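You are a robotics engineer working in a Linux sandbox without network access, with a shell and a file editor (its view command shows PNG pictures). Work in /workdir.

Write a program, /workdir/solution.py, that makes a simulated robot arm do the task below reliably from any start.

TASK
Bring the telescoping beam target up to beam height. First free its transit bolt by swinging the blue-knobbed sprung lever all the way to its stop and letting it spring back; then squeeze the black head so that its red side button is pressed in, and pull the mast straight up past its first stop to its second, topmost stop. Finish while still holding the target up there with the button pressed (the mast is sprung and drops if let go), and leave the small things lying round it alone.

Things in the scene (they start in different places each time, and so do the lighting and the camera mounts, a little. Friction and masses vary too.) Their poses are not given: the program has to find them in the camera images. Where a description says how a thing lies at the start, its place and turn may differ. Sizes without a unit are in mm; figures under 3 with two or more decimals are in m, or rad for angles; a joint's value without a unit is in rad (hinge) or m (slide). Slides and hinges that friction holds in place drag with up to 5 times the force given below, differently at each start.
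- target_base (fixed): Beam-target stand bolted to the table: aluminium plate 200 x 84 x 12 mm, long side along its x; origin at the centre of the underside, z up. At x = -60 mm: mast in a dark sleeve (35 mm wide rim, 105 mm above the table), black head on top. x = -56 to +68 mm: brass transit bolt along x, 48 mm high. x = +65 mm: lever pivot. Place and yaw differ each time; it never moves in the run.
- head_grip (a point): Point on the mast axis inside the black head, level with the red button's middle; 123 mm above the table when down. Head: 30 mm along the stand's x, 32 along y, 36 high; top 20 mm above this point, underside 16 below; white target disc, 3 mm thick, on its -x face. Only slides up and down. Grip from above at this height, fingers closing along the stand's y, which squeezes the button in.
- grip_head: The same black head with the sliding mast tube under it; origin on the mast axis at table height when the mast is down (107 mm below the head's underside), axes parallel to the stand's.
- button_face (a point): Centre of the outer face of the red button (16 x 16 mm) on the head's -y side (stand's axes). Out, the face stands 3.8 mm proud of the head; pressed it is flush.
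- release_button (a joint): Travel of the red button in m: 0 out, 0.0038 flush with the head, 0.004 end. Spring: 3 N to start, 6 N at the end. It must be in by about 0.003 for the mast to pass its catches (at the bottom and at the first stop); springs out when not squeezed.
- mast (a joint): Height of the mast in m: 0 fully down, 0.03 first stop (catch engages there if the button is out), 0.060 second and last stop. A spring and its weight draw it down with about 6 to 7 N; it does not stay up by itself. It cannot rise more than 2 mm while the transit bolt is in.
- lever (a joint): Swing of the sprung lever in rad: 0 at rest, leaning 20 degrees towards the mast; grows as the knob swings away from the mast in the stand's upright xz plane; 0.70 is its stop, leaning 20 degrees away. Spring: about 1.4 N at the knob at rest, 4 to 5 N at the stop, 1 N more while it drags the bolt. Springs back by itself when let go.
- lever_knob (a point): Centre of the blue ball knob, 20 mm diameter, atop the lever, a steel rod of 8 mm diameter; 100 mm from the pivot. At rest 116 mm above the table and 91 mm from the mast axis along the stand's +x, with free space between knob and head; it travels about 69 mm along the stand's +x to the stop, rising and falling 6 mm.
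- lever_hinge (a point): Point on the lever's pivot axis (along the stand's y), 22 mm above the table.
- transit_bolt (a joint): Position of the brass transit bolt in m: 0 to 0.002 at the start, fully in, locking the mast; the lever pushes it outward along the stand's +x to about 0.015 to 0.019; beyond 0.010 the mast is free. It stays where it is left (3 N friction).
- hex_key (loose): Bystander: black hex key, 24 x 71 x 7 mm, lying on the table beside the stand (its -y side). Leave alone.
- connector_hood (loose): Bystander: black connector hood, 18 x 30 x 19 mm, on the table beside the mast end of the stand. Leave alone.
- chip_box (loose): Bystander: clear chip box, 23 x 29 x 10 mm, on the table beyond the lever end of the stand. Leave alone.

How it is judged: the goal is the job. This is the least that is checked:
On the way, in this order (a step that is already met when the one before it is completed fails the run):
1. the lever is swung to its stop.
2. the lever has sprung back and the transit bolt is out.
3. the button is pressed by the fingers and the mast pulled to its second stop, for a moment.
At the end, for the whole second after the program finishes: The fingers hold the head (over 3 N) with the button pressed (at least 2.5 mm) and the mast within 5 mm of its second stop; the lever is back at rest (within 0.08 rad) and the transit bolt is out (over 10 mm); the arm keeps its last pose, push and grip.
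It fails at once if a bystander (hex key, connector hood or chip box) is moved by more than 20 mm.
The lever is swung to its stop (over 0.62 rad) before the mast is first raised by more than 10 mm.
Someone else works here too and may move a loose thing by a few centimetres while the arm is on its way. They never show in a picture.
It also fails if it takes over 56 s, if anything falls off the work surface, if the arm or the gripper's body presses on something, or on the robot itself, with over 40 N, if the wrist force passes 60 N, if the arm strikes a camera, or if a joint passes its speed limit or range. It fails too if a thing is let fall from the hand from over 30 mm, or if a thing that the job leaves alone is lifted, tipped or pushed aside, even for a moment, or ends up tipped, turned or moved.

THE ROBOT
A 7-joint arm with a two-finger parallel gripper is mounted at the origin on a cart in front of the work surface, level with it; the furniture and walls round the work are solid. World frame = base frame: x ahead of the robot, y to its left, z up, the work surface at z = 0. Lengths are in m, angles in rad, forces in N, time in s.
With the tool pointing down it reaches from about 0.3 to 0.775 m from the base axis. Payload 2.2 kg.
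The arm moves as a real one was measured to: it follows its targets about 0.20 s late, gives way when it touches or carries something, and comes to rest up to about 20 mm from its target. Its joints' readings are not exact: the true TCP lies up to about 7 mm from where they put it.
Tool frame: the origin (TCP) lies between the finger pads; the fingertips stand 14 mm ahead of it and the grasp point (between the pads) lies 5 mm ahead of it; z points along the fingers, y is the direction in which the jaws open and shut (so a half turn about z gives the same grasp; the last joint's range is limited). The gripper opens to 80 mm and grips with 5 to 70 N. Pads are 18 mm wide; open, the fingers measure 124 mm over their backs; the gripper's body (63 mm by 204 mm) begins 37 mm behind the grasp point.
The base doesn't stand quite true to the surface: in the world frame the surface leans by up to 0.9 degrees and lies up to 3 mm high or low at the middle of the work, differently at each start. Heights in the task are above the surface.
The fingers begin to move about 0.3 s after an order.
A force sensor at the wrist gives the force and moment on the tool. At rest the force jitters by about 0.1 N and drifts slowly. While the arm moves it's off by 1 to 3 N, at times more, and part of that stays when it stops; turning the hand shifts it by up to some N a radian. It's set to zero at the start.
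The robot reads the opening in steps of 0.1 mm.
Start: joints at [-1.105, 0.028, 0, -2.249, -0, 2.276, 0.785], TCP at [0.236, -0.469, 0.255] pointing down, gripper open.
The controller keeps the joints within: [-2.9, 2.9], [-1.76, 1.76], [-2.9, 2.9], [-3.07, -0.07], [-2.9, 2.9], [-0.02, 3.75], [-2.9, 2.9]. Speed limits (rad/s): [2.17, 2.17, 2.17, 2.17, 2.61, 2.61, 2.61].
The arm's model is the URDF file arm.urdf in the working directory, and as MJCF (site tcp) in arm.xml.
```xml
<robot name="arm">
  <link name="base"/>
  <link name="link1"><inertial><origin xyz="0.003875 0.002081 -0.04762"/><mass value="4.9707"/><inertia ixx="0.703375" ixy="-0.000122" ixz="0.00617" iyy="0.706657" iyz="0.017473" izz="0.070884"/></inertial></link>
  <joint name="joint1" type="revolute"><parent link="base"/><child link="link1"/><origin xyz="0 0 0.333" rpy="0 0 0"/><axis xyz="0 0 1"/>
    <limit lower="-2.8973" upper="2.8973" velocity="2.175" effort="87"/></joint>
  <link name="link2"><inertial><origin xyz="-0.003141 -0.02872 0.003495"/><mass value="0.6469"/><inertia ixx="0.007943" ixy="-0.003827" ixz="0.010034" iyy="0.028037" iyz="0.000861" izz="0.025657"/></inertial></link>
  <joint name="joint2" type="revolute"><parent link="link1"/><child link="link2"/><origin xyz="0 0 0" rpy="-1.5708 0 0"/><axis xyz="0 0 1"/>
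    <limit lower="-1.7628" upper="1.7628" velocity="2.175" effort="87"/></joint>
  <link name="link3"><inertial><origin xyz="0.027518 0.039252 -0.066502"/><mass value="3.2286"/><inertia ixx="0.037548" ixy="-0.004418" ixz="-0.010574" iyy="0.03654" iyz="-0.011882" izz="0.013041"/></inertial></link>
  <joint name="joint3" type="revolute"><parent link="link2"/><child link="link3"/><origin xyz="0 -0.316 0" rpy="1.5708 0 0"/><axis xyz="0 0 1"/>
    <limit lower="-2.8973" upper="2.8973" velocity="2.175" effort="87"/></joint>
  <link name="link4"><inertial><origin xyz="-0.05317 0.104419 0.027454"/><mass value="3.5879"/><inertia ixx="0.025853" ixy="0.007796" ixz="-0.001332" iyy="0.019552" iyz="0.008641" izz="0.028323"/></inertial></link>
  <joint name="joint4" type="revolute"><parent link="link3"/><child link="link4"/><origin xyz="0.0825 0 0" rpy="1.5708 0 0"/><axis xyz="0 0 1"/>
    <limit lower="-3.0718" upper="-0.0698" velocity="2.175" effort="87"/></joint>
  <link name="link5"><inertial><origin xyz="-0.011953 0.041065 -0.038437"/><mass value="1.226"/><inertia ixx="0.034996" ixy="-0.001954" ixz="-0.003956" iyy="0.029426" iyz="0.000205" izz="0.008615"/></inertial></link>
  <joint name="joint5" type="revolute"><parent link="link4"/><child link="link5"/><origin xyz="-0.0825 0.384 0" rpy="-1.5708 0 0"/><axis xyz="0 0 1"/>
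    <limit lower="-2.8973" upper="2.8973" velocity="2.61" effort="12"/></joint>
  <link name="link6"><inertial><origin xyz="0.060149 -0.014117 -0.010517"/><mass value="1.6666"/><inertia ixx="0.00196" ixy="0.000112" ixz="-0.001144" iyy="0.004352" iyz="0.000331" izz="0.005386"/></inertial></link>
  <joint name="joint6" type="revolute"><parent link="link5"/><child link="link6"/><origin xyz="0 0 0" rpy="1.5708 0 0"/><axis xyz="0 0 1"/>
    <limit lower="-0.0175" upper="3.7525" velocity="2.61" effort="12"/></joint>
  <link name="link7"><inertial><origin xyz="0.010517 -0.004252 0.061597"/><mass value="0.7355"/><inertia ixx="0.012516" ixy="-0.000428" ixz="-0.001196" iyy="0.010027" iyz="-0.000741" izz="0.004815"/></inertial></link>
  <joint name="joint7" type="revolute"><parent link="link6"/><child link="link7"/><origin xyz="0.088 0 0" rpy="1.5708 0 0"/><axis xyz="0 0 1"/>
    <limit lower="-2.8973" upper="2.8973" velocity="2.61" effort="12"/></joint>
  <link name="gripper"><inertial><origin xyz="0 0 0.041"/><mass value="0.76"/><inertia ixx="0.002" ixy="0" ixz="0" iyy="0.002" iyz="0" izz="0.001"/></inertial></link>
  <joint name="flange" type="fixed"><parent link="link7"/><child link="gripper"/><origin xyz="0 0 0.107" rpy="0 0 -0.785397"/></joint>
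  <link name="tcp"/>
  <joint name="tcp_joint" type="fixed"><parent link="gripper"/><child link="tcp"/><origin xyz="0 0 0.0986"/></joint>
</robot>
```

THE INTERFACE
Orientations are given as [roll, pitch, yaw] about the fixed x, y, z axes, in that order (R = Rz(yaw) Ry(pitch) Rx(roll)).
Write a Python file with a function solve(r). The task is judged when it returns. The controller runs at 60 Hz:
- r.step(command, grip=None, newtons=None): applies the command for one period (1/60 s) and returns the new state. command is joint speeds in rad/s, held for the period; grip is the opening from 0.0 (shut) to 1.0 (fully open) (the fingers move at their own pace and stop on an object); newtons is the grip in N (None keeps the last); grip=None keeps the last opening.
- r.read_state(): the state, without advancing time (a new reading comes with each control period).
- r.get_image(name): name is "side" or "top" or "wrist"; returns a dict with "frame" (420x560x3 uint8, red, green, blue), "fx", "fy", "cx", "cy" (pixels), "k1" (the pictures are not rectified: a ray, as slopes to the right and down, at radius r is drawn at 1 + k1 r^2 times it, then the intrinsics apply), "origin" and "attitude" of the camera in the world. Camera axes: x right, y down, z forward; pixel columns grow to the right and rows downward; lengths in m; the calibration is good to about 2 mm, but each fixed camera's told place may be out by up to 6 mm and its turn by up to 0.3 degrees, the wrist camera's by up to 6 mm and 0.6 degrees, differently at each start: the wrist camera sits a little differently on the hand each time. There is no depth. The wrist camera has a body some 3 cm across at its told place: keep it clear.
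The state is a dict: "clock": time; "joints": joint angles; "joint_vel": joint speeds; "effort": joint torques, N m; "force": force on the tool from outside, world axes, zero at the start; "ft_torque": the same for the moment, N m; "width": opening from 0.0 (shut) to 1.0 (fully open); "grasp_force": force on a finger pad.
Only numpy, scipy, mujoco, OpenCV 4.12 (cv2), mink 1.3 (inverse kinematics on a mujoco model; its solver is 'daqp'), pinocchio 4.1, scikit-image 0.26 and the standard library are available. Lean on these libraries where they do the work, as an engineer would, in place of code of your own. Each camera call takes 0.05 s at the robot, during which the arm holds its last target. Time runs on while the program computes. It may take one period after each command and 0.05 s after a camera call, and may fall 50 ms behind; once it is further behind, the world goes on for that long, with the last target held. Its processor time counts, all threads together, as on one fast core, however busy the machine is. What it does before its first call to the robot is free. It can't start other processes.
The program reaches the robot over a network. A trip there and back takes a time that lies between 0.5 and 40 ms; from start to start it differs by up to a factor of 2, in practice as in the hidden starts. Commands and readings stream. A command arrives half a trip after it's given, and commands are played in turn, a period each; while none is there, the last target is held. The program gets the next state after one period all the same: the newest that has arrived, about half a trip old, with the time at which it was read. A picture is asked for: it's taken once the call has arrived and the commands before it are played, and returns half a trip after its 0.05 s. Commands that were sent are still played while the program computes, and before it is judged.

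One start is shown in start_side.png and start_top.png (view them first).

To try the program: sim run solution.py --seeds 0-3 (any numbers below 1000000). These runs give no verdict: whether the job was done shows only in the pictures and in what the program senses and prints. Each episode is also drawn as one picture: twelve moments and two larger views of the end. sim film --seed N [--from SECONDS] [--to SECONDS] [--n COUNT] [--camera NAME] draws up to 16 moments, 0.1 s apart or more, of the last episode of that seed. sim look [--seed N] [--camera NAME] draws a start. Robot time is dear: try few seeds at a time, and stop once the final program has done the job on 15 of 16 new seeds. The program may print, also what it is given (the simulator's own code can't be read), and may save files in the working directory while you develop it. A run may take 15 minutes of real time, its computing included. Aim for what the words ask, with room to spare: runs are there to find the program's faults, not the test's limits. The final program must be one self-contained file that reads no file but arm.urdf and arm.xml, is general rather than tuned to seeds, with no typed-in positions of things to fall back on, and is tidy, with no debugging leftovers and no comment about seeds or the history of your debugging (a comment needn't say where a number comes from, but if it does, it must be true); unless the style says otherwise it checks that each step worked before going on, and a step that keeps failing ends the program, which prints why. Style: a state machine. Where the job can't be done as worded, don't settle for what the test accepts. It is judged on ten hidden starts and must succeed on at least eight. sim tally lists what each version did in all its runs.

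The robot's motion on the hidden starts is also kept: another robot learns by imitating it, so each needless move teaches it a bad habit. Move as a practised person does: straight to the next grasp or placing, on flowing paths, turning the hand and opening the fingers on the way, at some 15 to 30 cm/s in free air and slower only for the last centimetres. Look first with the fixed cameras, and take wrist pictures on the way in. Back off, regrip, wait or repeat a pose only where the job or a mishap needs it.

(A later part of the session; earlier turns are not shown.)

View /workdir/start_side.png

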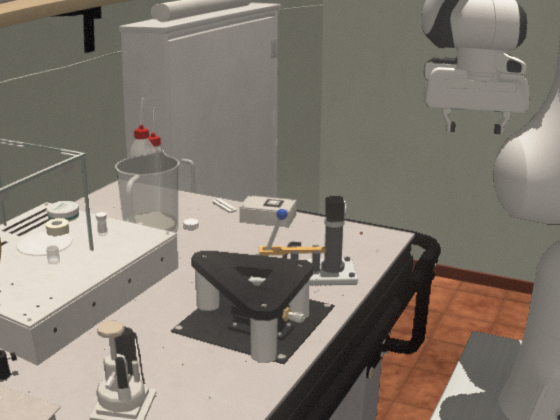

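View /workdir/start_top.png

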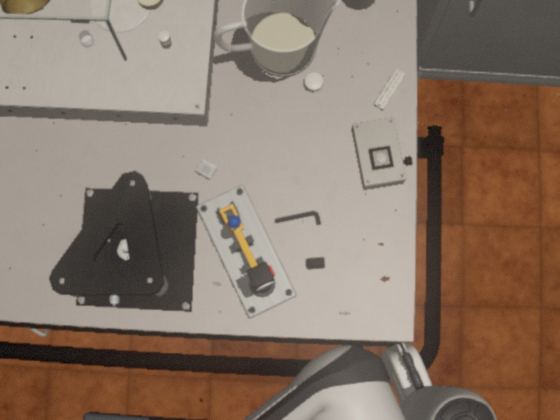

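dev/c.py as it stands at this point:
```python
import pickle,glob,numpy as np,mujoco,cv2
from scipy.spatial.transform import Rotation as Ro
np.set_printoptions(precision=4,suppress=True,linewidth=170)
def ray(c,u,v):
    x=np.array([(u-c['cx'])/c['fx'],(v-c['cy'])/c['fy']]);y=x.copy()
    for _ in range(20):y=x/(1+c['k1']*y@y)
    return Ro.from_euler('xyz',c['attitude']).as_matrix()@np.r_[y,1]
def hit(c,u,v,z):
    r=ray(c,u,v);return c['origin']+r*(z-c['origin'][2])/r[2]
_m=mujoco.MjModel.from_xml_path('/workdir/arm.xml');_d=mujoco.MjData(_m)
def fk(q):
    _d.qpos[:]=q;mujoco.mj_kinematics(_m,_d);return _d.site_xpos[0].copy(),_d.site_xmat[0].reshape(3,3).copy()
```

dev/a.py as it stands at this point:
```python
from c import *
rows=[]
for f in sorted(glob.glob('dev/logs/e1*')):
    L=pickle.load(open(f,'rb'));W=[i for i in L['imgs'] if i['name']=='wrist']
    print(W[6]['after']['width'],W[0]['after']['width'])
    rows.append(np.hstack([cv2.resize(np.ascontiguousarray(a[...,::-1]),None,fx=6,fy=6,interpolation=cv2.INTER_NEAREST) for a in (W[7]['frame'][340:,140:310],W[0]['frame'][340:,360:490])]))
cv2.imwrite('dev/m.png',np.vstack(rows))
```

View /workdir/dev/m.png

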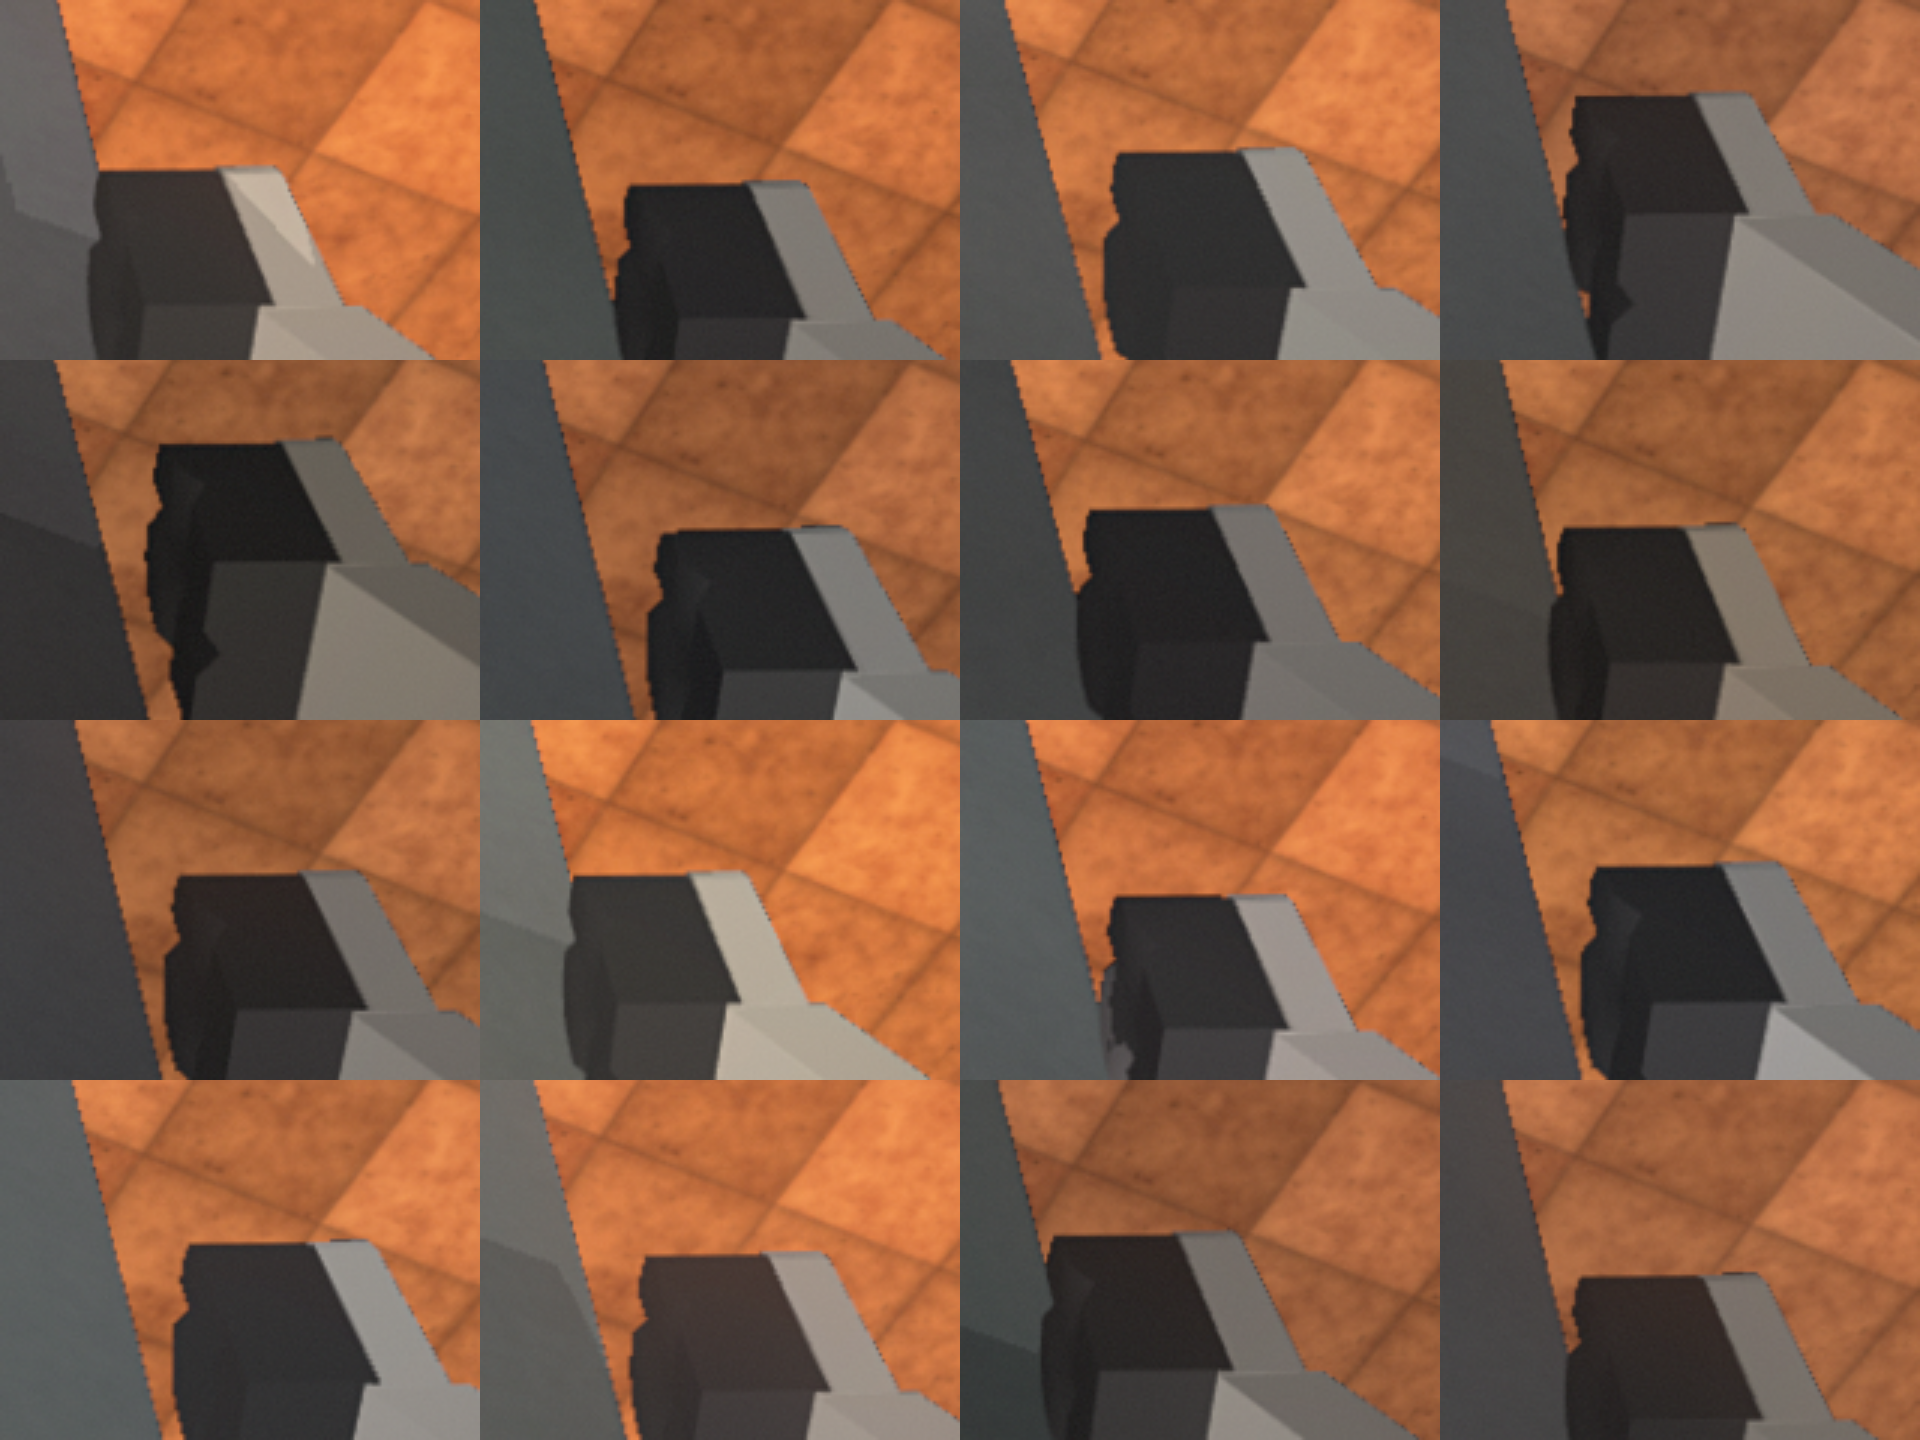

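```bash
cd /workdir; cat > solution.py <<'E'
"""Free the beam target's transit bolt, then pull its mast up to the top stop.

The hand points down throughout, its x axis along the stand's. The shut fingers
drop in between head and knob, push the lever to its stop and let it follow them
back; they open on the way to the head, squeeze it and lift.

Units: m, rad, N, s. Stand coordinates are those of target_base.
"""
from collections import Counter
from dataclasses import dataclass

import cv2
import mujoco
import numpy as np
from scipy.interpolate import CubicHermiteSpline
from scipy.spatial.transform import Rotation

# The stand
KNOB_REST = np.array([0.0308, 0.0, 0.116])
KNOB_RADIUS = 0.010
KNOB_TRAVEL = 0.0684
LEVER_PIVOT = np.array([0.065, 0.0, 0.022])
LEVER_LEAN = 0.349
BOLT_TOP = 0.051
HEAD_GRIP = np.array([-0.060, 0.0, 0.123])
HEAD_WIDTH = 0.032
HEAD_HALF_LENGTH = 0.015
MAST_TRAVEL = 0.060

# The robot
DT = 1 / 60
ARM_LAG = 0.22
TRIM_GAIN = 3.0
TRIM_LIMIT = 0.12
JOINT_SPEED_CAP = 1.8
FULL_OPENING = 0.080
GRASP_AHEAD = 0.005
PAD_HALF_WIDTH = 0.009
# The pad's outer corner as the wrist camera sees it, in the tool frame, fingers shut.
PAD_CORNER = np.array([0.0085, 0.0091, 0.0105])
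PAD_SEAM_LENGTH = 0.012

# The plan: TCP places in stand coordinates
PUSH_HEIGHT = 0.123
TOUCH_X = KNOB_REST[0] - KNOB_RADIUS - PAD_HALF_WIDTH
STOP_X = TOUCH_X + KNOB_TRAVEL
LOOKOUT = np.array([-0.012, 0.0, 0.180])
BEHIND_KNOB = np.array([TOUCH_X - 0.014, 0.0, PUSH_HEIGHT])
AT_HEAD = HEAD_GRIP + [0.0, 0.0, GRASP_AHEAD]
HEAD_OPENING = 0.060
GRIP_FORCE = 40.0
STOP_FORCE = 13.0
JAM_FORCE = 25.0
MAX_TRIES = 3

X, Y, Z = np.eye(3)
STILL = np.zeros(3)


class StepFailed(Exception):
    """A step's check did not pass."""


def wrap(angle):
    return (angle + np.pi) % (2 * np.pi) - np.pi


@dataclass
class Stand:
    """The stand's pose, as the world place of the resting knob and a yaw."""
    knob: np.ndarray
    yaw: float

    @property
    def axes(self):
        c, s = np.cos(self.yaw), np.sin(self.yaw)
        return np.array([[c, -s, 0.0], [s, c, 0.0], [0.0, 0.0, 1.0]])

    def to_world(self, points):
        return self.knob + (points - KNOB_REST) @ self.axes.T

    def to_local(self, points):
        return KNOB_REST + (points - self.knob) @ self.axes


# ---------------------------------------------------------------- vision

class Picture:
    """A frame with its camera; `shift` corrects the told place, in camera axes."""

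    def __init__(self, image, shift=STILL):
        self.rgb = np.ascontiguousarray(image["frame"])
        self.matrix = np.array([[image["fx"], 0, image["cx"]],
                                [0, image["fy"], image["cy"]], [0, 0, 1.0]])
        self.distortion = np.array([image["k1"], 0, 0, 0.0])
        self.axes = Rotation.from_euler("xyz", image["attitude"]).as_matrix()
        self.origin = np.asarray(image["origin"]) + self.axes @ shift

    def camera_rays(self, pixels):
        pixels = np.asarray(pixels, float).reshape(-1, 1, 2)
        slopes = cv2.undistortPoints(pixels, self.matrix, self.distortion)[:, 0]
        rays = np.column_stack([slopes, np.ones(len(slopes))])
        return rays / np.linalg.norm(rays, axis=1, keepdims=True)

    def on_level(self, pixels, height):
        rays = self.camera_rays(pixels) @ self.axes.T
        return self.origin + rays * (height - self.origin[2]) / rays[:, 2:]

    def pixels_of(self, camera_points):
        return cv2.projectPoints(np.asarray(camera_points, float), STILL, STILL,
                                 self.matrix, self.distortion)[0][:, 0]

    def blue_blobs(self):
        """Centre and radius in pixels of each round blue patch, largest first."""
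        red, _, blue = cv2.split(self.rgb)
        mask = (cv2.subtract(blue, red) > 30) & (cv2.multiply(blue, 0.72) > red)
        outlines, _ = cv2.findContours(mask.view(np.uint8), cv2.RETR_EXTERNAL,
                                       cv2.CHAIN_APPROX_SIMPLE)
        blobs = []
        for outline in outlines:
            centre, radius = cv2.minEnclosingCircle(outline)
            if radius > 3 and cv2.contourArea(outline) > 0.5 * np.pi * radius ** 2:
                blobs.append((np.array(centre), radius))
        return sorted(blobs, key=lambda blob: -blob[1])

    def brass_points(self, height, stride=1):
        """The brass-coloured pixels, cast on to a level plane."""
        hsv = cv2.cvtColor(self.rgb[::stride, ::stride], cv2.COLOR_RGB2HSV)
        pixels = cv2.findNonZero(cv2.inRange(hsv, (16, 115, 60), (36, 255, 255)))
        if pixels is None:
            raise StepFailed("no brass bolt in the picture")
        return self.on_level(pixels * stride, height)


def survey_stand(picture):
    """Rough stand pose from above: a blue ball lying over a long brass bar."""
    brass = picture.brass_points(BOLT_TOP)
    for centre, _ in picture.blue_blobs():
        knob = picture.on_level(centre, KNOB_REST[2])[0]
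        bar = (brass - knob)[:, :2]
        bar = bar[np.linalg.norm(bar, axis=1) < 0.095]
        if len(bar) < 60:
            continue
        axis = cv2.fitLine(bar.astype(np.float32), cv2.DIST_HUBER, 0, 1e-4, 1e-3)[:2, 0]
        low, high = np.percentile(bar @ axis, [2, 98])
        if 0.07 < high - low < 0.14:
            if high > -low:  # the bar reaches further on the mast's side of the knob
                axis = -axis
            return Stand(knob, float(np.arctan2(axis[1], axis[0])))
    raise StepFailed("the stand is not in the top picture")


def locate_knob(picture):
    """World place of the knob, from the cone of rays that graze the ball."""
    blobs = picture.blue_blobs()
    if not blobs or blobs[0][1] < 12:
        raise StepFailed("the knob is not in the wrist picture")
    centre, radius = blobs[0]
    turns = np.linspace(0, 2 * np.pi, 72, endpoint=False)
    spokes = np.column_stack([np.cos(turns), np.sin(turns)])
    radii = np.arange(0.75 * radius, radius + 5, 0.5)
    grid = (centre + spokes[:, None] * radii[:, None]).astype(np.float32)
    colours = cv2.remap(picture.rgb, grid, None, cv2.INTER_LINEAR,
                        borderMode=cv2.BORDER_REPLICATE).astype(float)
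    blueness = colours[..., 2] - colours[..., 0]
    fall = -np.gradient(blueness, axis=1) * (np.roll(blueness, -4, axis=1) < 20)
    weights = np.maximum(fall - 0.4 * fall.max(axis=1, keepdims=True), 0) + 1e-9
    rim = centre + spokes * (weights @ radii / weights.sum(axis=1))[:, None]
    rays = picture.camera_rays(rim)
    keep = np.ones(len(rays), bool)
    for _ in range(4):
        axis = np.linalg.lstsq(rays[keep], np.ones(keep.sum()), rcond=None)[0]
        half_angle = np.arccos(1 / np.linalg.norm(axis))
        axis /= np.linalg.norm(axis)
        misfit = np.abs(np.arccos(rays @ axis) - half_angle) * picture.matrix[0, 0]
        keep = misfit < max(0.5, 2.5 * np.median(misfit))
    if np.median(misfit) > 0.8:
        raise StepFailed("the knob's outline is not round")
    return picture.origin + picture.axes @ axis * KNOB_RADIUS / np.sin(half_angle)


def bolt_points(picture, stand):
    """Stand coordinates of the brass seen along the stand's middle."""
    height = stand.to_world(BOLT_TOP * Z)[2]
    points = stand.to_local(picture.brass_points(height))
    points = points[(np.abs(points[:, 1]) < 0.022) & (np.abs(points[:, 0] - 0.02) < 0.08)]
    if len(points) < 200:
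        raise StepFailed("the bolt is not in the wrist picture")
    return points


def bolt_tip(picture, stand):
    """How far along the stand the bolt's outer end lies."""
    return np.percentile(bolt_points(picture, stand)[:, 0], 99.5)


def sight_stand(picture, rough):
    """Stand pose from the wrist: the resting knob, and the bolt's centre line for yaw."""
    stand = Stand(locate_knob(picture), rough.yaw)
    if np.linalg.norm(stand.knob - rough.knob) > 0.04:
        raise StepFailed("the knob is not where the top picture put it")
    points = bolt_points(picture, stand)
    slices = np.round(points[:, 0] / 0.002)
    middles = []
    for index in np.unique(slices):
        across = points[slices == index, 1]
        if np.ptp(across) > 0.007:
            middles.append((index * 0.002, (across.min() + across.max()) / 2))
    middles = np.array(middles, np.float32)
    if len(middles) < 15 or np.ptp(middles[:, 0]) < 0.06:
        raise StepFailed("too little of the bolt is in the wrist picture")
    dx, dy = cv2.fitLine(middles, cv2.DIST_L1, 0, 1e-5, 1e-4)[:2, 0]
    return Stand(stand.knob, rough.yaw + float(np.arctan(dy / dx)))


def lever_angle(knob, stand):
    arm = stand.to_local(knob) - LEVER_PIVOT
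    return np.arctan2(arm[0], arm[2]) + LEVER_LEAN


class WristMount:
    """Finds how far the wrist camera sits from its told place, from the finger pads it sees."""

    def __init__(self, picture, tcp, tool_axes):
        self.turn = picture.axes.T @ tool_axes
        self.offset = picture.axes.T @ (tcp - picture.origin)
        self.open_view = picture

    def pad_corner(self, picture, side, opening, shift, reach):
        """Pixel and told camera coordinates of the point where a pad's seam meets the tip."""
        corner = PAD_CORNER * [1, side, 1] + side * opening / 2 * Y
        steps = np.linspace(0.1, 1, 16)[:, None]
        seam = corner - steps * PAD_SEAM_LENGTH * Z
        tip = corner + (steps * 0.011 - 0.008) * side * Y
        told = np.vstack([corner, seam, tip]) @ self.turn.T + self.offset
        pixels = picture.pixels_of(told - shift).astype(np.float32)

        top = int(pixels[0, 1]) - reach - 8
        band = cv2.GaussianBlur(picture.rgb[top:].astype(np.float32), (0, 0), 0.8)
        band = np.sqrt(band)
        across = side * cv2.Sobel(band.min(axis=2), -1, 1, 0)
        down = np.abs(cv2.Sobel(band, -1, 0, 1)).max(axis=2)
        size = (2 * reach + 1, 2 * reach + 1)

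        def mean_along(edges, line):
            return np.mean([cv2.getRectSubPix(edges, size, (float(u), float(v - top)))
                            for u, v in line], axis=0)

        score = np.maximum(mean_along(across, pixels[1:17]), 0) * mean_along(down, pixels[17:])
        row, column = np.unravel_index(score.argmax(), score.shape)
        rows, columns = np.indices(score.shape) - reach
        near = np.hypot(rows + reach - row, columns + reach - column) < 2.5
        weights = np.maximum(score - 0.6 * score.max(), 0) * near + 1e-12
        move = np.array([np.sum(weights * columns), np.sum(weights * rows)]) / weights.sum()
        return pixels[0] + move, told[0]

    def measure(self, shut_view, opening):
        """The shift that puts the open right pad and both shut pads where they are seen."""
        sightings = [(self.open_view, 1, FULL_OPENING), (shut_view, 1, opening),
                     (shut_view, -1, opening)]
        shift = STILL
        for reach in (40, 5):
            lhs, rhs = [], []
            for picture, side, gap in sightings:
                pixel, told = self.pad_corner(picture, side, gap, shift, reach)
                ray = picture.camera_rays(pixel)[0]
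                lhs.append(np.eye(3) - np.outer(ray, ray))
                rhs.append(lhs[-1] @ told)
            lhs, rhs = np.vstack(lhs), np.hstack(rhs)
            shift = np.linalg.lstsq(lhs, rhs, rcond=None)[0]
            if np.linalg.norm(shift) > 0.012 or np.abs(lhs @ shift - rhs).max() > 0.001:
                raise StepFailed("the finger pads are not clear in the wrist pictures")
        return shift


# ---------------------------------------------------------------- motion

class Arm:
    """Steers the downward hand along smooth paths and trims out its sag and friction."""

    def __init__(self, robot):
        self.model = mujoco.MjModel.from_xml_path("arm.xml")
        self.data = mujoco.MjData(self.model)
        self.robot = robot
        self.read(robot.read_state())
        self.planned = self.state["joints"].copy()
        self.expected = self.planned.copy()
        self.sent = self.planned.copy()
        self.trim = np.zeros(7)
        self.trimming = True
        self.place = self.tcp.copy()
        self.velocity = STILL
        self.yaw = np.arctan2(self.axes[1, 0], self.axes[0, 0])
        self.opening = FULL_OPENING

    def kinematics(self, joints):
        self.data.qpos[:] = joints
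        mujoco.mj_kinematics(self.model, self.data)
        site = self.data.site("tcp")
        return site.xpos.copy(), site.xmat.reshape(3, 3).copy()

    def read(self, state):
        self.state = state
        self.tcp, self.axes = self.kinematics(state["joints"])
        self.force = np.asarray(state["force"])
        self.width = state["width"] * FULL_OPENING

    def tick(self):
        """One control period towards self.place and self.yaw."""
        place, axes = self.kinematics(self.planned)
        mujoco.mj_comPos(self.model, self.data)
        jacobian = np.zeros((6, 7))
        mujoco.mj_jacSite(self.model, self.data, jacobian[:3], jacobian[3:], 0)
        wanted = Rotation.from_euler("xyz", [np.pi, 0, self.yaw]).as_matrix()
        error = np.r_[self.place - place, Rotation.from_matrix(wanted @ axes.T).as_rotvec()]
        limits = self.model.jnt_range
        self.planned = np.clip(self.planned + np.linalg.pinv(jacobian, 1e-3) @ error,
                               limits[:, 0] + 0.05, limits[:, 1] - 0.05)

        speeds = (self.planned + self.trim - self.sent) / DT
        speeds /= max(1.0, np.abs(speeds).max() / JOINT_SPEED_CAP)
        self.sent += speeds * DT
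        before = self.state["clock"]
        self.read(self.robot.step(speeds, grip=self.opening / FULL_OPENING, newtons=GRIP_FORCE))

        elapsed = self.state["clock"] - before
        self.expected += (self.planned - self.expected) * (1 - np.exp(-elapsed / ARM_LAG))
        if self.trimming:
            self.trim += TRIM_GAIN * DT * (self.expected - self.state["joints"])
            self.trim = np.clip(self.trim, -TRIM_LIMIT, TRIM_LIMIT)

    def glide(self, goal, end_velocity, seconds, yaw):
        """Move on a cubic that keeps the present velocity; yields after each period."""
        count = max(1, round(seconds / DT))
        times = np.arange(1, count + 1) * DT
        path = CubicHermiteSpline([0, times[-1]], [self.place, goal], [self.velocity, end_velocity])
        share = np.minimum(times / (0.9 * times[-1]), 1)
        yaws = self.yaw + wrap(yaw - self.yaw) * share ** 2 * (3 - 2 * share)
        for self.place, self.velocity, self.yaw in zip(path(times), path(times, 1), yaws):
            self.tick()
            yield

    def coast(self, seconds):
        """Carry on at the present velocity; yields after each period."""
        for _ in range(round(seconds / DT)):
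            self.place = self.place + self.velocity * DT
            self.tick()
            yield

    def rest(self, seconds):
        self.velocity = STILL
        return self.coast(seconds)


def until(motion, condition=lambda: False):
    """Play a motion; True if the condition ended it early."""
    return any(condition() for _ in motion)


# ---------------------------------------------------------------- the job

class Job:
    """The state machine: each state does its step, checks it and returns the next state."""

    def __init__(self, robot):
        self.robot = robot
        self.arm = Arm(robot)
        self.stand = None
        self.mount = None
        self.shift = None
        self.bolt_start = None
        self.grip_height = None
        self.free_force = STILL

    def run(self):
        recovery = {
            self.survey: self.survey,
            self.approach: self.rise_clear,
            self.sight: self.rise_clear,
            self.swing_lever: self.rise_clear,
            self.release_lever: self.leave_head,
            self.check_lever: self.leave_head,
            self.reach_head: self.leave_head,
            self.squeeze: self.leave_head,
            self.lift: self.lower_mast,
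        }
        failures = Counter()
        state = self.survey
        while state is not None:
            try:
                state = state()
            except StepFailed as reason:
                failures[state] += 1
                print(f"{state.__name__} failed: {reason}")
                if failures[state] >= MAX_TRIES or state not in recovery:
                    print(f"giving up at {state.__name__}: {reason}")
                    return
                state = recovery[state]
        print("done: holding the target at its top stop")

    # Helpers

    @property
    def tcp(self):
        return self.stand.to_local(self.arm.tcp)

    @property
    def load(self):
        """The force that the hand exerts, in the stand's axes."""
        return (self.free_force - self.arm.force) @ self.stand.axes

    def glide(self, goal, speed, end_velocity=STILL):
        """Glide to a place in stand coordinates at a mean speed, watching for a jam."""
        goal = self.stand.to_world(goal)
        seconds = max(0.25, np.linalg.norm(goal - self.arm.place) / speed,
                      abs(wrap(self.stand.yaw - self.arm.yaw)) / 1.2)
        return self.arm.glide(goal, self.stand.axes @ end_velocity, seconds, self.stand.yaw)

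    def guarded(self, motion, condition=lambda: False):
        for _ in motion:
            if condition():
                return True
            if np.linalg.norm(self.load) > JAM_FORCE:
                self.arm.velocity = STILL
                raise StepFailed(f"the hand met {np.linalg.norm(self.load):.0f} N")
        return False

    def wrist_picture(self):
        return Picture(self.robot.get_image("wrist"), self.shift)

    # States

    def survey(self):
        self.stand = survey_stand(Picture(self.robot.get_image("top")))
        open_view = Picture(self.robot.get_image("wrist"))
        self.arm.read(self.robot.read_state())
        self.mount = WristMount(open_view, self.arm.tcp, self.arm.axes)
        return self.approach

    def approach(self):
        self.arm.opening = 0.0
        self.guarded(self.glide(LOOKOUT, 0.20, np.array([0.02, 0.0, -0.10])))
        return self.sight

    def sight(self):
        if self.arm.width > 0.002:
            raise StepFailed("the fingers have not shut")
        image = self.robot.get_image("wrist")
        if self.shift is None:
            try:
                self.shift = self.mount.measure(Picture(image), self.arm.width)
            except StepFailed as reason:
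                print(f"{reason}: using the camera's told place")
                self.shift = STILL
        picture = Picture(image, self.shift)
        self.stand = sight_stand(picture, self.stand)
        if self.bolt_start is None:
            self.bolt_start = bolt_tip(picture, self.stand)
        return self.swing_lever

    def swing_lever(self):
        self.guarded(self.glide(BEHIND_KNOB, 0.10, 0.05 * X))
        self.free_force = self.arm.force

        def at_stop():
            return self.load[0] > STOP_FORCE and self.tcp[0] > STOP_X - 0.005

        near_stop = np.array([STOP_X - 0.002, 0.0, PUSH_HEIGHT])
        if not (self.guarded(self.glide(near_stop, 0.085, 0.03 * X), at_stop)
                or self.guarded(self.arm.coast(0.9), at_stop)):
            raise StepFailed("the lever's stop was not felt")
        self.arm.velocity = STILL
        picture = self.wrist_picture()
        angle = lever_angle(locate_knob(picture), self.stand)
        bolt = bolt_tip(picture, self.stand) - self.bolt_start
        print(f"lever at {angle:.2f} rad under {self.load[0]:.0f} N, bolt moved {bolt * 1e3:.0f} mm")
        if angle < 0.65 or bolt < 0.011:
            raise StepFailed("the lever is short of its stop or the bolt is not out")
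        return self.release_lever

    def release_lever(self):
        """Let the lever follow the fingers home; they part as it comes to rest."""
        for _ in self.glide(BEHIND_KNOB - 0.012 * X, 0.11, -0.08 * X):
            if self.tcp[0] < TOUCH_X + 0.045:
                self.arm.opening = HEAD_OPENING
        self.arm.opening = HEAD_OPENING
        if not self.guarded(self.arm.coast(0.25), lambda: self.tcp[0] < TOUCH_X - 0.002):
            raise StepFailed("the hand has not left the knob")
        return self.check_lever

    def check_lever(self):
        knob = locate_knob(self.wrist_picture())
        angle = lever_angle(knob, self.stand)
        print(f"lever back at {angle:.2f} rad")
        if abs(angle) > 0.06:
            raise StepFailed("the lever has not sprung back")
        self.stand = Stand(knob, self.stand.yaw)
        return self.reach_head

    def reach_head(self):
        clear_x = HEAD_GRIP[0] + HEAD_HALF_LENGTH + PAD_HALF_WIDTH + 0.005

        def too_narrow():
            return self.tcp[0] < clear_x + 0.008 and self.arm.width < HEAD_WIDTH + 0.008

        if self.guarded(self.glide(AT_HEAD, 0.065), too_narrow):
            raise StepFailed("the fingers have not opened")
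        if not self.guarded(self.arm.rest(1.5), lambda: np.linalg.norm(self.tcp - AT_HEAD) < 0.005):
            raise StepFailed("the hand has not reached the head")
        return self.squeeze

    def button_pressed(self):
        return (-0.002 < self.arm.width - HEAD_WIDTH < 0.0008
                and self.arm.state["grasp_force"] > GRIP_FORCE / 2)

    def squeeze(self):
        self.arm.opening = 0.0
        self.guarded(self.arm.rest(1.0), lambda: self.arm.width < HEAD_WIDTH + 0.012)
        self.arm.trimming = False
        self.free_force = self.arm.force
        if not self.guarded(self.arm.rest(1.0), self.button_pressed):
            raise StepFailed(f"the button is not pressed: fingers {self.arm.width * 1e3:.1f} mm apart")
        self.grip_height = self.tcp[2]
        return self.lift

    def lift(self):
        def risen():
            return self.tcp[2] - self.grip_height

        def at_top():
            return self.load[2] > STOP_FORCE and risen() > MAST_TRAVEL - 0.004

        near_top = self.stand.to_local(self.arm.place) + (MAST_TRAVEL + 0.004) * Z
        if not (self.guarded(self.glide(near_top, 0.075, 0.025 * Z), at_top)
                or self.guarded(self.arm.coast(1.5), at_top)):
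            raise StepFailed("the mast's top stop was not felt")
        self.guarded(self.arm.rest(0.3))
        print(f"mast up {risen() * 1e3:.1f} mm under {self.load[2]:.0f} N, "
              f"fingers {self.arm.width * 1e3:.1f} mm apart")
        if not (self.button_pressed() and abs(risen() - MAST_TRAVEL) < 0.005):
            raise StepFailed("the grip has slipped")
        return None

    # Recovery states

    def rise_clear(self):
        """Go straight up, over knob and head, then to where the camera sees the stand."""
        self.arm.velocity = STILL
        above = np.r_[self.tcp[:2], max(self.tcp[2], LOOKOUT[2])]
        until(self.glide(above, 0.12))
        self.guarded(self.glide(LOOKOUT + [0.008, 0.0, 0.02], 0.12))
        self.guarded(self.arm.rest(0.4))
        return self.sight

    def lower_mast(self):
        self.arm.velocity = STILL
        down = np.r_[self.stand.to_local(self.arm.place)[:2], AT_HEAD[2]]
        until(self.glide(down, 0.08))
        until(self.arm.rest(0.4))
        return self.leave_head

    def leave_head(self):
        """Open up and go back to where the camera sees the knob."""
        self.arm.opening = HEAD_OPENING
        if not until(self.arm.rest(1.5), lambda: self.arm.width > HEAD_OPENING - 0.008):
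            raise StepFailed("the fingers do not open")
        self.arm.trimming = True
        until(self.glide(BEHIND_KNOB, 0.10))
        self.guarded(self.arm.rest(0.3))
        return self.check_lever


def solve(r):
    Job(r).run()
E
cat > dev/v.py <<'E'
import sys;sys.path.insert(0,'/workdir')
from c import *
import solution as S,time
for f in sorted(glob.glob('dev/logs/e1*')):
    L=pickle.load(open(f,'rb'));W=[i for i in L['imgs'] if i['name']=='wrist']
    st=S.survey_stand(S.Picture(L['imgs'][0]));print(st)
    M=S.WristMount(S.Picture(W[0]),*fk(W[0]['after']['joints']))
    for k in(6,7):
        t=time.process_time();sh=M.measure(S.Picture(W[k]),W[k]['after']['width']*.08);print('shift',sh*1e3,time.process_time()-t)
    for w in W[1:]:
        t=time.process_time()
        try:
            P=S.Picture(w,sh);s=S.sight_stand(P,st);print(s.knob*1e3,'%.2f'%np.degrees(s.yaw),'%.1f'%(S.bolt_tip(P,s)*1e3),'%.3f'%(time.process_time()-t))
        except S.StepFailed as e:print(e)
c=L['imgs'][0]
for i in range(1,13):
    s=S.survey_stand(S.Picture(dict(c,frame=cv2.imread(f'dev/top_{i}.png')[...,::-1])));print(i,s.knob,np.degrees(s.yaw))
for i in range(1,17):
    print(i,M.pad_corner(S.Picture(dict(W[0],frame=cv2.imread(f'dev/wr_{i}.png')[...,::-1])),1,.08,np.zeros(3),40)[0])
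E
python3 dev/v.py
```

```text
Stand(knob=array([ 0.561 , -0.2894,  0.116 ]), yaw=-0.2483045756816864)
shift [-1.7772 -5.0929 -2.2089] 0.09998353599999987
shift [-1.7775 -5.0787 -2.219 ] 0.09110240199999975
the knob is not in the wrist picture
[ 556.5132 -292.1505  108.4375] -10.57 71.2 0.025
[ 555.885  -295.4495  112.8139] -10.57 72.5 0.021
[ 555.7849 -295.2317  112.6425] -10.56 72.5 0.020
[ 556.2861 -293.9524  116.0643] -10.49 72.4 0.022
[ 556.2479 -293.9634  115.9749] -10.49 72.4 0.023
[ 556.3623 -293.2744  117.0215] -10.50 72.4 0.023
[ 556.3918 -293.2738  117.0621] -10.43 72.3 0.023
Stand(knob=array([ 0.5622, -0.1872,  0.116 ]), yaw=0.8046432733535767)
shift [ 2.8378 -3.472  -0.0402] 0.09121864899999998
shift [ 2.8328 -3.4414 -0.0431] 0.09283058399999966
the knob is not in the wrist picture
[ 566.3725 -197.3318  115.2075] 45.24 50.6 0.021
[ 567.3759 -199.5358  115.8554] 45.31 68.4 0.023
[ 567.3933 -199.3362  116.0821] 45.24 68.3 0.021
[ 567.4525 -198.2288  116.9684] 45.27 68.5 0.022
[ 567.4525 -198.2374  116.9764] 45.29 68.5 0.021
[ 567.4377 -197.6732  117.4842] 45.35 68.6 0.022
[ 567.4332 -197.669   117.4926] 45.37 68.6 0.023
1 [ 0.5622 -0.1872  0.116 ] 46.2379935298714
2 [ 0.5446 -0.2924  0.116 ] -15.581331478051153
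3 [ 0.5056 -0.2762  0.116 ] 24.474420484968054
4 [ 0.5217 -0.2402  0.116 ] 10.263560487464435
5 [ 0.4673 -0.2562  0.116 ] 3.636250987689511
6 [ 0.4858 -0.2682  0.116 ] 10.483233031550384
7 [ 0.5365 -0.1926  0.116 ] 11.586030252298766
8 [ 0.4841 -0.2432  0.116 ] -6.005011391381885
9 [ 0.5065 -0.3418  0.116 ] 13.946346407742888
10 [ 0.4996 -0.2874  0.116 ] -3.7489670382412927
11 [ 0.4909 -0.3177  0.116 ] -8.38615748936043
12 [ 0.5036 -0.1972  0.116 ] -13.310981720580791
1 [411.8846 356.2169]
2 [428.55   360.8972]
3 [433.7272 350.0134]
4 [424.3797 331.4027]
5 [434.3246 327.4667]
6 [442.8907 355.978 ]
7 [423.0934 349.3291]
8 [420.1341 355.31  ]
9 [440.8913 350.909 ]
10 [408.5635 351.2856]
11 [429.7093 358.1412]
12 [433.6001 348.1622]
13 [444.2225 353.8448]
14 [435.3853 357.6856]
15 [411.2259 351.2843]
16 [426.4587 364.8035]
```

```bash
cd /workdir; python3 - <<'E'
s=open('solution.py').read()
a=s.index("        top = int(pixels[0, 1]) - reach - 8");b=s.index("        score = np.maximum(mean_along")
s=s[:a]+'''        origin = np.floor(pixels.min(axis=0)).astype(int) - reach - 4
        right = int(pixels[:, 0].max()) + reach + 5
        patch = picture.rgb[origin[1]:, origin[0]:right].astype(np.float32)
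        channels = cv2.split(cv2.sqrt(cv2.GaussianBlur(patch, (0, 0), 0.8)))
        across = side * cv2.Sobel(channels[2], -1, 1, 0)
        down = np.max([np.abs(cv2.Sobel(channel, -1, 0, 1)) for channel in channels], axis=0)
        size = (2 * reach + 1, 2 * reach + 1)

        def mean_along(edges, line):
            return sum(cv2.getRectSubPix(edges, size, at) for at in (line - origin).tolist()) / len(line)

'''+s[b:]
s=s.replace("X, Y, Z = np.eye(3)","cv2.setNumThreads(1)\n\nX, Y, Z = np.eye(3)")
s=s.replace('''        for reach in (40, 5):''','''        for reach in (44, 5):''')
s=s.replace("picture.brass_points(height))","picture.brass_points(height, stride=2))").replace("len(points) < 200","len(points) < 100")
open('solution.py','w').write(s)
E
python3 dev/v.py | head -22
cat > dev/a.py <<'E'
import sys;sys.path.insert(0,'/workdir')
from c import *
import solution as S
out=[]
for f in sorted(glob.glob('dev/logs/e1*')):
    L=pickle.load(open(f,'rb'));W=[i for i in L['imgs'] if i['name']=='wrist'];row=[]
    for k in(2,3,5,7):
        P=S.Picture(W[k]);c,r=P.blue_blobs()[0];u,v=c.astype(int)
        row.append(cv2.resize(cv2.getRectSubPix(P.rgb,(90,90),(float(u),float(v)))[...,::-1],None,fx=5,fy=5,interpolation=cv2.INTER_NEAREST))
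        if k==3:
            r=int(r);print(P.rgb[v,u+r-4:u+r+5].T,P.rgb[v,u-r-4:u-r+5].T,sep='\n')
    out.append(np.hstack(row))
cv2.imwrite('dev/m.png',np.vstack(out))
E
python3 dev/a.py
```

View /workdir/dev/m.png

```text
Stand(knob=array([ 0.561 , -0.2894,  0.116 ]), yaw=-0.2483045756816864)
shift [-1.778  -5.0904 -2.201 ] 0.020357089999999856
shift [-1.7784 -5.0767 -2.2126] 0.018675149999999974
the knob is not in the wrist picture
[ 556.5097 -292.1481  108.4323] -10.58 71.2 0.012
[ 555.8813 -295.4475  112.8086] -10.67 72.4 0.010
[ 555.7811 -295.2297  112.6373] -10.56 72.6 0.011
[ 556.2822 -293.9503  116.0592] -10.49 72.3 0.012
[ 556.244  -293.9613  115.9698] -10.49 72.4 0.010
[ 556.3585 -293.2724  117.0164] -10.39 72.4 0.011
[ 556.3879 -293.2717  117.057 ] -10.38 72.3 0.011
Stand(knob=array([ 0.5622, -0.1872,  0.116 ]), yaw=0.8046432733535767)
shift [ 2.8378 -3.472  -0.0402] 0.016345545999999933
shift [ 2.8328 -3.4414 -0.0431] 0.016640285000000032
the knob is not in the wrist picture
[ 566.3725 -197.3318  115.2075] 45.09 50.7 0.010
[ 567.3759 -199.5358  115.8554] 45.33 68.4 0.010
[ 567.3933 -199.3362  116.0821] 45.18 68.4 0.010
[ 567.4525 -198.2288  116.9684] 45.29 68.5 0.011
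[ 567.4525 -198.2374  116.9764] 45.29 68.5 0.010
[ 567.4377 -197.6732  117.4842] 45.18 68.3 0.011
[ 567.4332 -197.669   117.4926] 45.17 68.3 0.013
[[14 11  8 12  3 27 50 59 61]
 [44 41 40 41 35 40 50 58 61]
 [95 91 88 87 82 72 59 61 63]]
[[231 232 236 197  97  18   2   9  11]
 [228 230 233 194 102  38  37  42  42]
 [222 224 227 193 119  80  86  90  93]]
[[ 66  67  69  67  68  74  82  79  79]
 [103 100 100  98  90  79  79  75  75]
 [179 174 168 160 145 108  74  71  72]]
[[136 140 140 105  51  48  51  51  53]
 [132 133 135 104  69  71  77  83  84]
 [119 121 119 110 111 124 135 145 151]]
```

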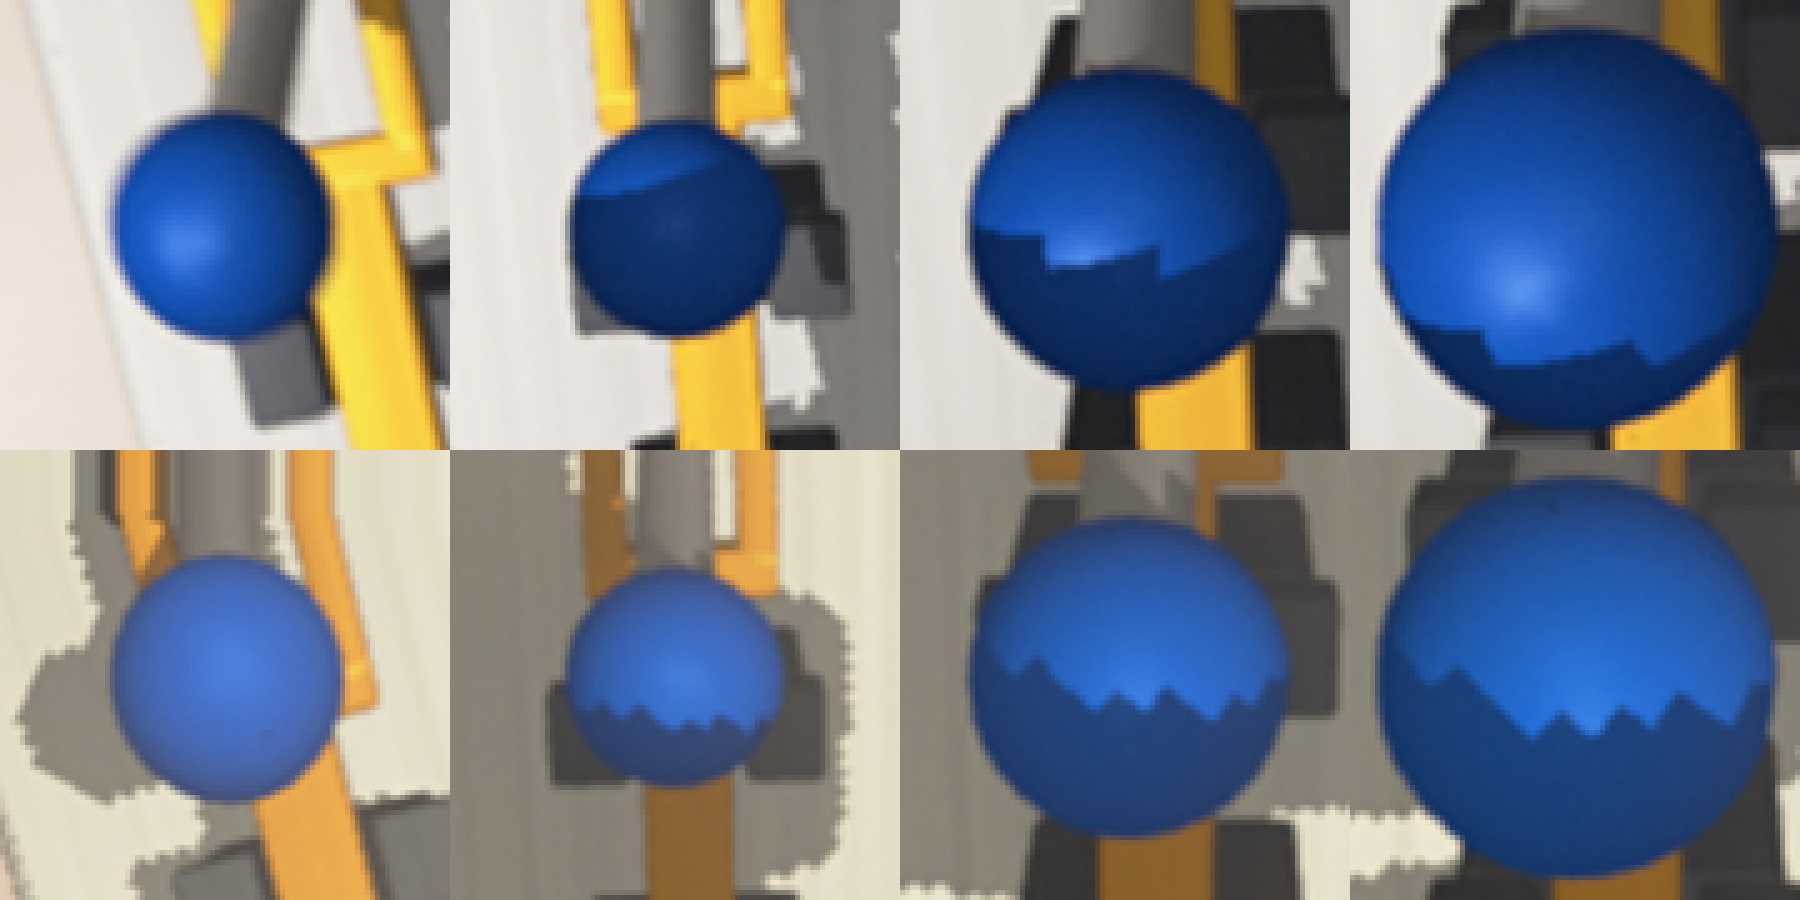

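```bash
cd /workdir; python3 - <<'E'
s=open('solution.py').read()
a=s.index("    blueness = colours[..., 2]");b=s.index("    rim = centre")
s=s[:a]+'''    blue = colours[..., 2] - colours[..., 0] > 20
    at_rim = np.roll(blue, 3, axis=1) & ~np.roll(blue, -3, axis=1)
    change = np.linalg.norm(np.gradient(colours ** GAMMA, axis=1), axis=2) * at_rim
    weights = np.maximum(change - 0.3 * change.max(axis=1, keepdims=True), 0) + 1e-9
'''+s[b:]
s=s.replace("PAD_SEAM_LENGTH = 0.012\n","PAD_SEAM_LENGTH = 0.012\nGAMMA = 2.2\n")
s=s.replace("radius + 5, 0.5","radius + 6, 0.5")
open('solution.py','w').write(s)
E
python3 dev/v.py | head -22
cat > dev/go.sh <<'E'
# usage: go.sh tag seeds [extra]
cd /workdir; (cat solution.py; [ -n "$3" ] && cat $3; echo "_TAG='$1'"; cat dev/log.py) > dev/run.py; sim run dev/run.py --seeds $2
E
cat > dev/t.py <<'E'
import sys;sys.path.insert(0,'/workdir')
from c import *
import solution as S
L=pickle.load(open(sys.argv[1],'rb'));step=int(sys.argv[2]) if len(sys.argv)>2 else 6
W=[i for i in L['imgs'] if i['name']=='wrist']
st=S.survey_stand(S.Picture(L['imgs'][0]));M=S.WristMount(S.Picture(W[0]),*fk(W[0]['after']['joints']))
sh=M.measure(S.Picture(W[1]),W[1]['after']['width']*.08);st=S.sight_stand(S.Picture(W[1],sh),st);print(sh,st)
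q=np.array([-1.105,0.028,0,-2.249,0,2.276,0.785]);Rw=Ro.from_euler('xyz',[np.pi,0,st.yaw]).as_matrix();pp=None
for n,s in enumerate(L['rows']):
    q=q+s['cmd']/60
    for w in W:
        if w['row']==n:print('  picture',w['before']['clock'],w['after']['clock'],s['clock'])
    if n%step==0 or n==len(L['rows'])-1:
        a,Ra=fk(q);b,Rb=fk(s['joints']);v=0 if pp is None else np.linalg.norm(b-pp[0])/(s['clock']-pp[1]+1e-9);pp=b,s['clock']
        print('%.2f'%s['clock'],'tgt',(st.to_local(a)*1e3).round(),'tcp',(st.to_local(b)*1e3).round(1),'v %.2f'%v,'rot',np.degrees(st.axes.T@Ro.from_matrix(Rb@Rw.T).as_rotvec()).round(1),'F',(-s['force']@st.axes).round(1),'w %.1f g %.0f'%(s['width']*80,s['grasp_force']))
E
bash dev/go.sh r1 2; python3 dev/t.py dev/logs/r1_*
```

```text
Stand(knob=array([ 0.561 , -0.2894,  0.116 ]), yaw=-0.2483045756816864)
shift [-1.778  -5.0904 -2.201 ] 0.014733156999999997
shift [-1.7784 -5.0767 -2.2126] 0.013867760000000118
the knob is not in the wrist picture
[ 556.773  -294.0143  117.3807] -10.61 69.8 0.009
[ 557.1567 -295.8107  118.4671] -10.67 71.2 0.009
[ 557.0203 -295.5631  118.035 ] -10.54 71.4 0.009
[ 557.1577 -294.1394  118.3562] -10.50 71.6 0.009
[ 557.1123 -294.151   118.2711] -10.51 71.6 0.009
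[ 556.9589 -293.3888  118.1934] -10.42 71.8 0.009
[ 556.9669 -293.3916  118.2276] -10.40 71.8 0.009
Stand(knob=array([ 0.5622, -0.1872,  0.116 ]), yaw=0.8046432733535767)
shift [ 2.8378 -3.472  -0.0402] 0.015472127999999863
shift [ 2.8328 -3.4414 -0.0431] 0.014819459000000146
the knob is not in the wrist picture
[ 566.4163 -197.4482  117.4171] 45.13 50.5 0.009
[ 567.5855 -199.2626  117.0009] 45.30 68.1 0.009
[ 567.5099 -199.1477  116.8548] 45.24 68.2 0.009
[ 567.661  -197.9918  117.8577] 45.28 68.2 0.009
[ 567.639  -198.0138  117.7851] 45.29 68.3 0.009
[ 567.5853 -197.4748  117.9931] 45.17 68.1 0.009
[ 567.5838 -197.4809  117.9856] 45.17 68.1 0.010
seed 2: ran (16.49 s, 0.14 s of it while the program computed)
  peaks (forces smoothed over 0.04 s; joint_speed as a share of its limit): {'wrist_N': 23.78, 'joint_speed': 0.44}
  printed:
    the finger pads are not clear in the wrist pictures: using the camera's told place
    swing_lever failed: the lever's stop was not felt
    lever at 0.70 rad under 13 N, bolt moved 19 mm
    lever back at -0.03 rad
    reach_head failed: the fingers have not opened
    lever back at 0.02 rad
    mast up 60.6 mm under 14 N, fingers 31.6 mm apart
    done: holding the target at its top stop
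    /workdir/dev/logs/r1_26192998.pkl
seed 2 drawn, picture: /workdir/pics/film_5_2.png
1 run
Traceback (most recent call last):
  File "/workdir/dev/t.py", line 7, in <module>
    sh=M.measure(S.Picture(W[1]),W[1]['after']['width']*.08);st=S.sight_stand(S.Picture(W[1],sh),st);print(sh,st)
  File "/workdir/solution.py", line 276, in measure
    raise StepFailed("the finger pads are not clear in the wrist pictures")
solution.StepFailed: the finger pads are not clear in the wrist pictures
```

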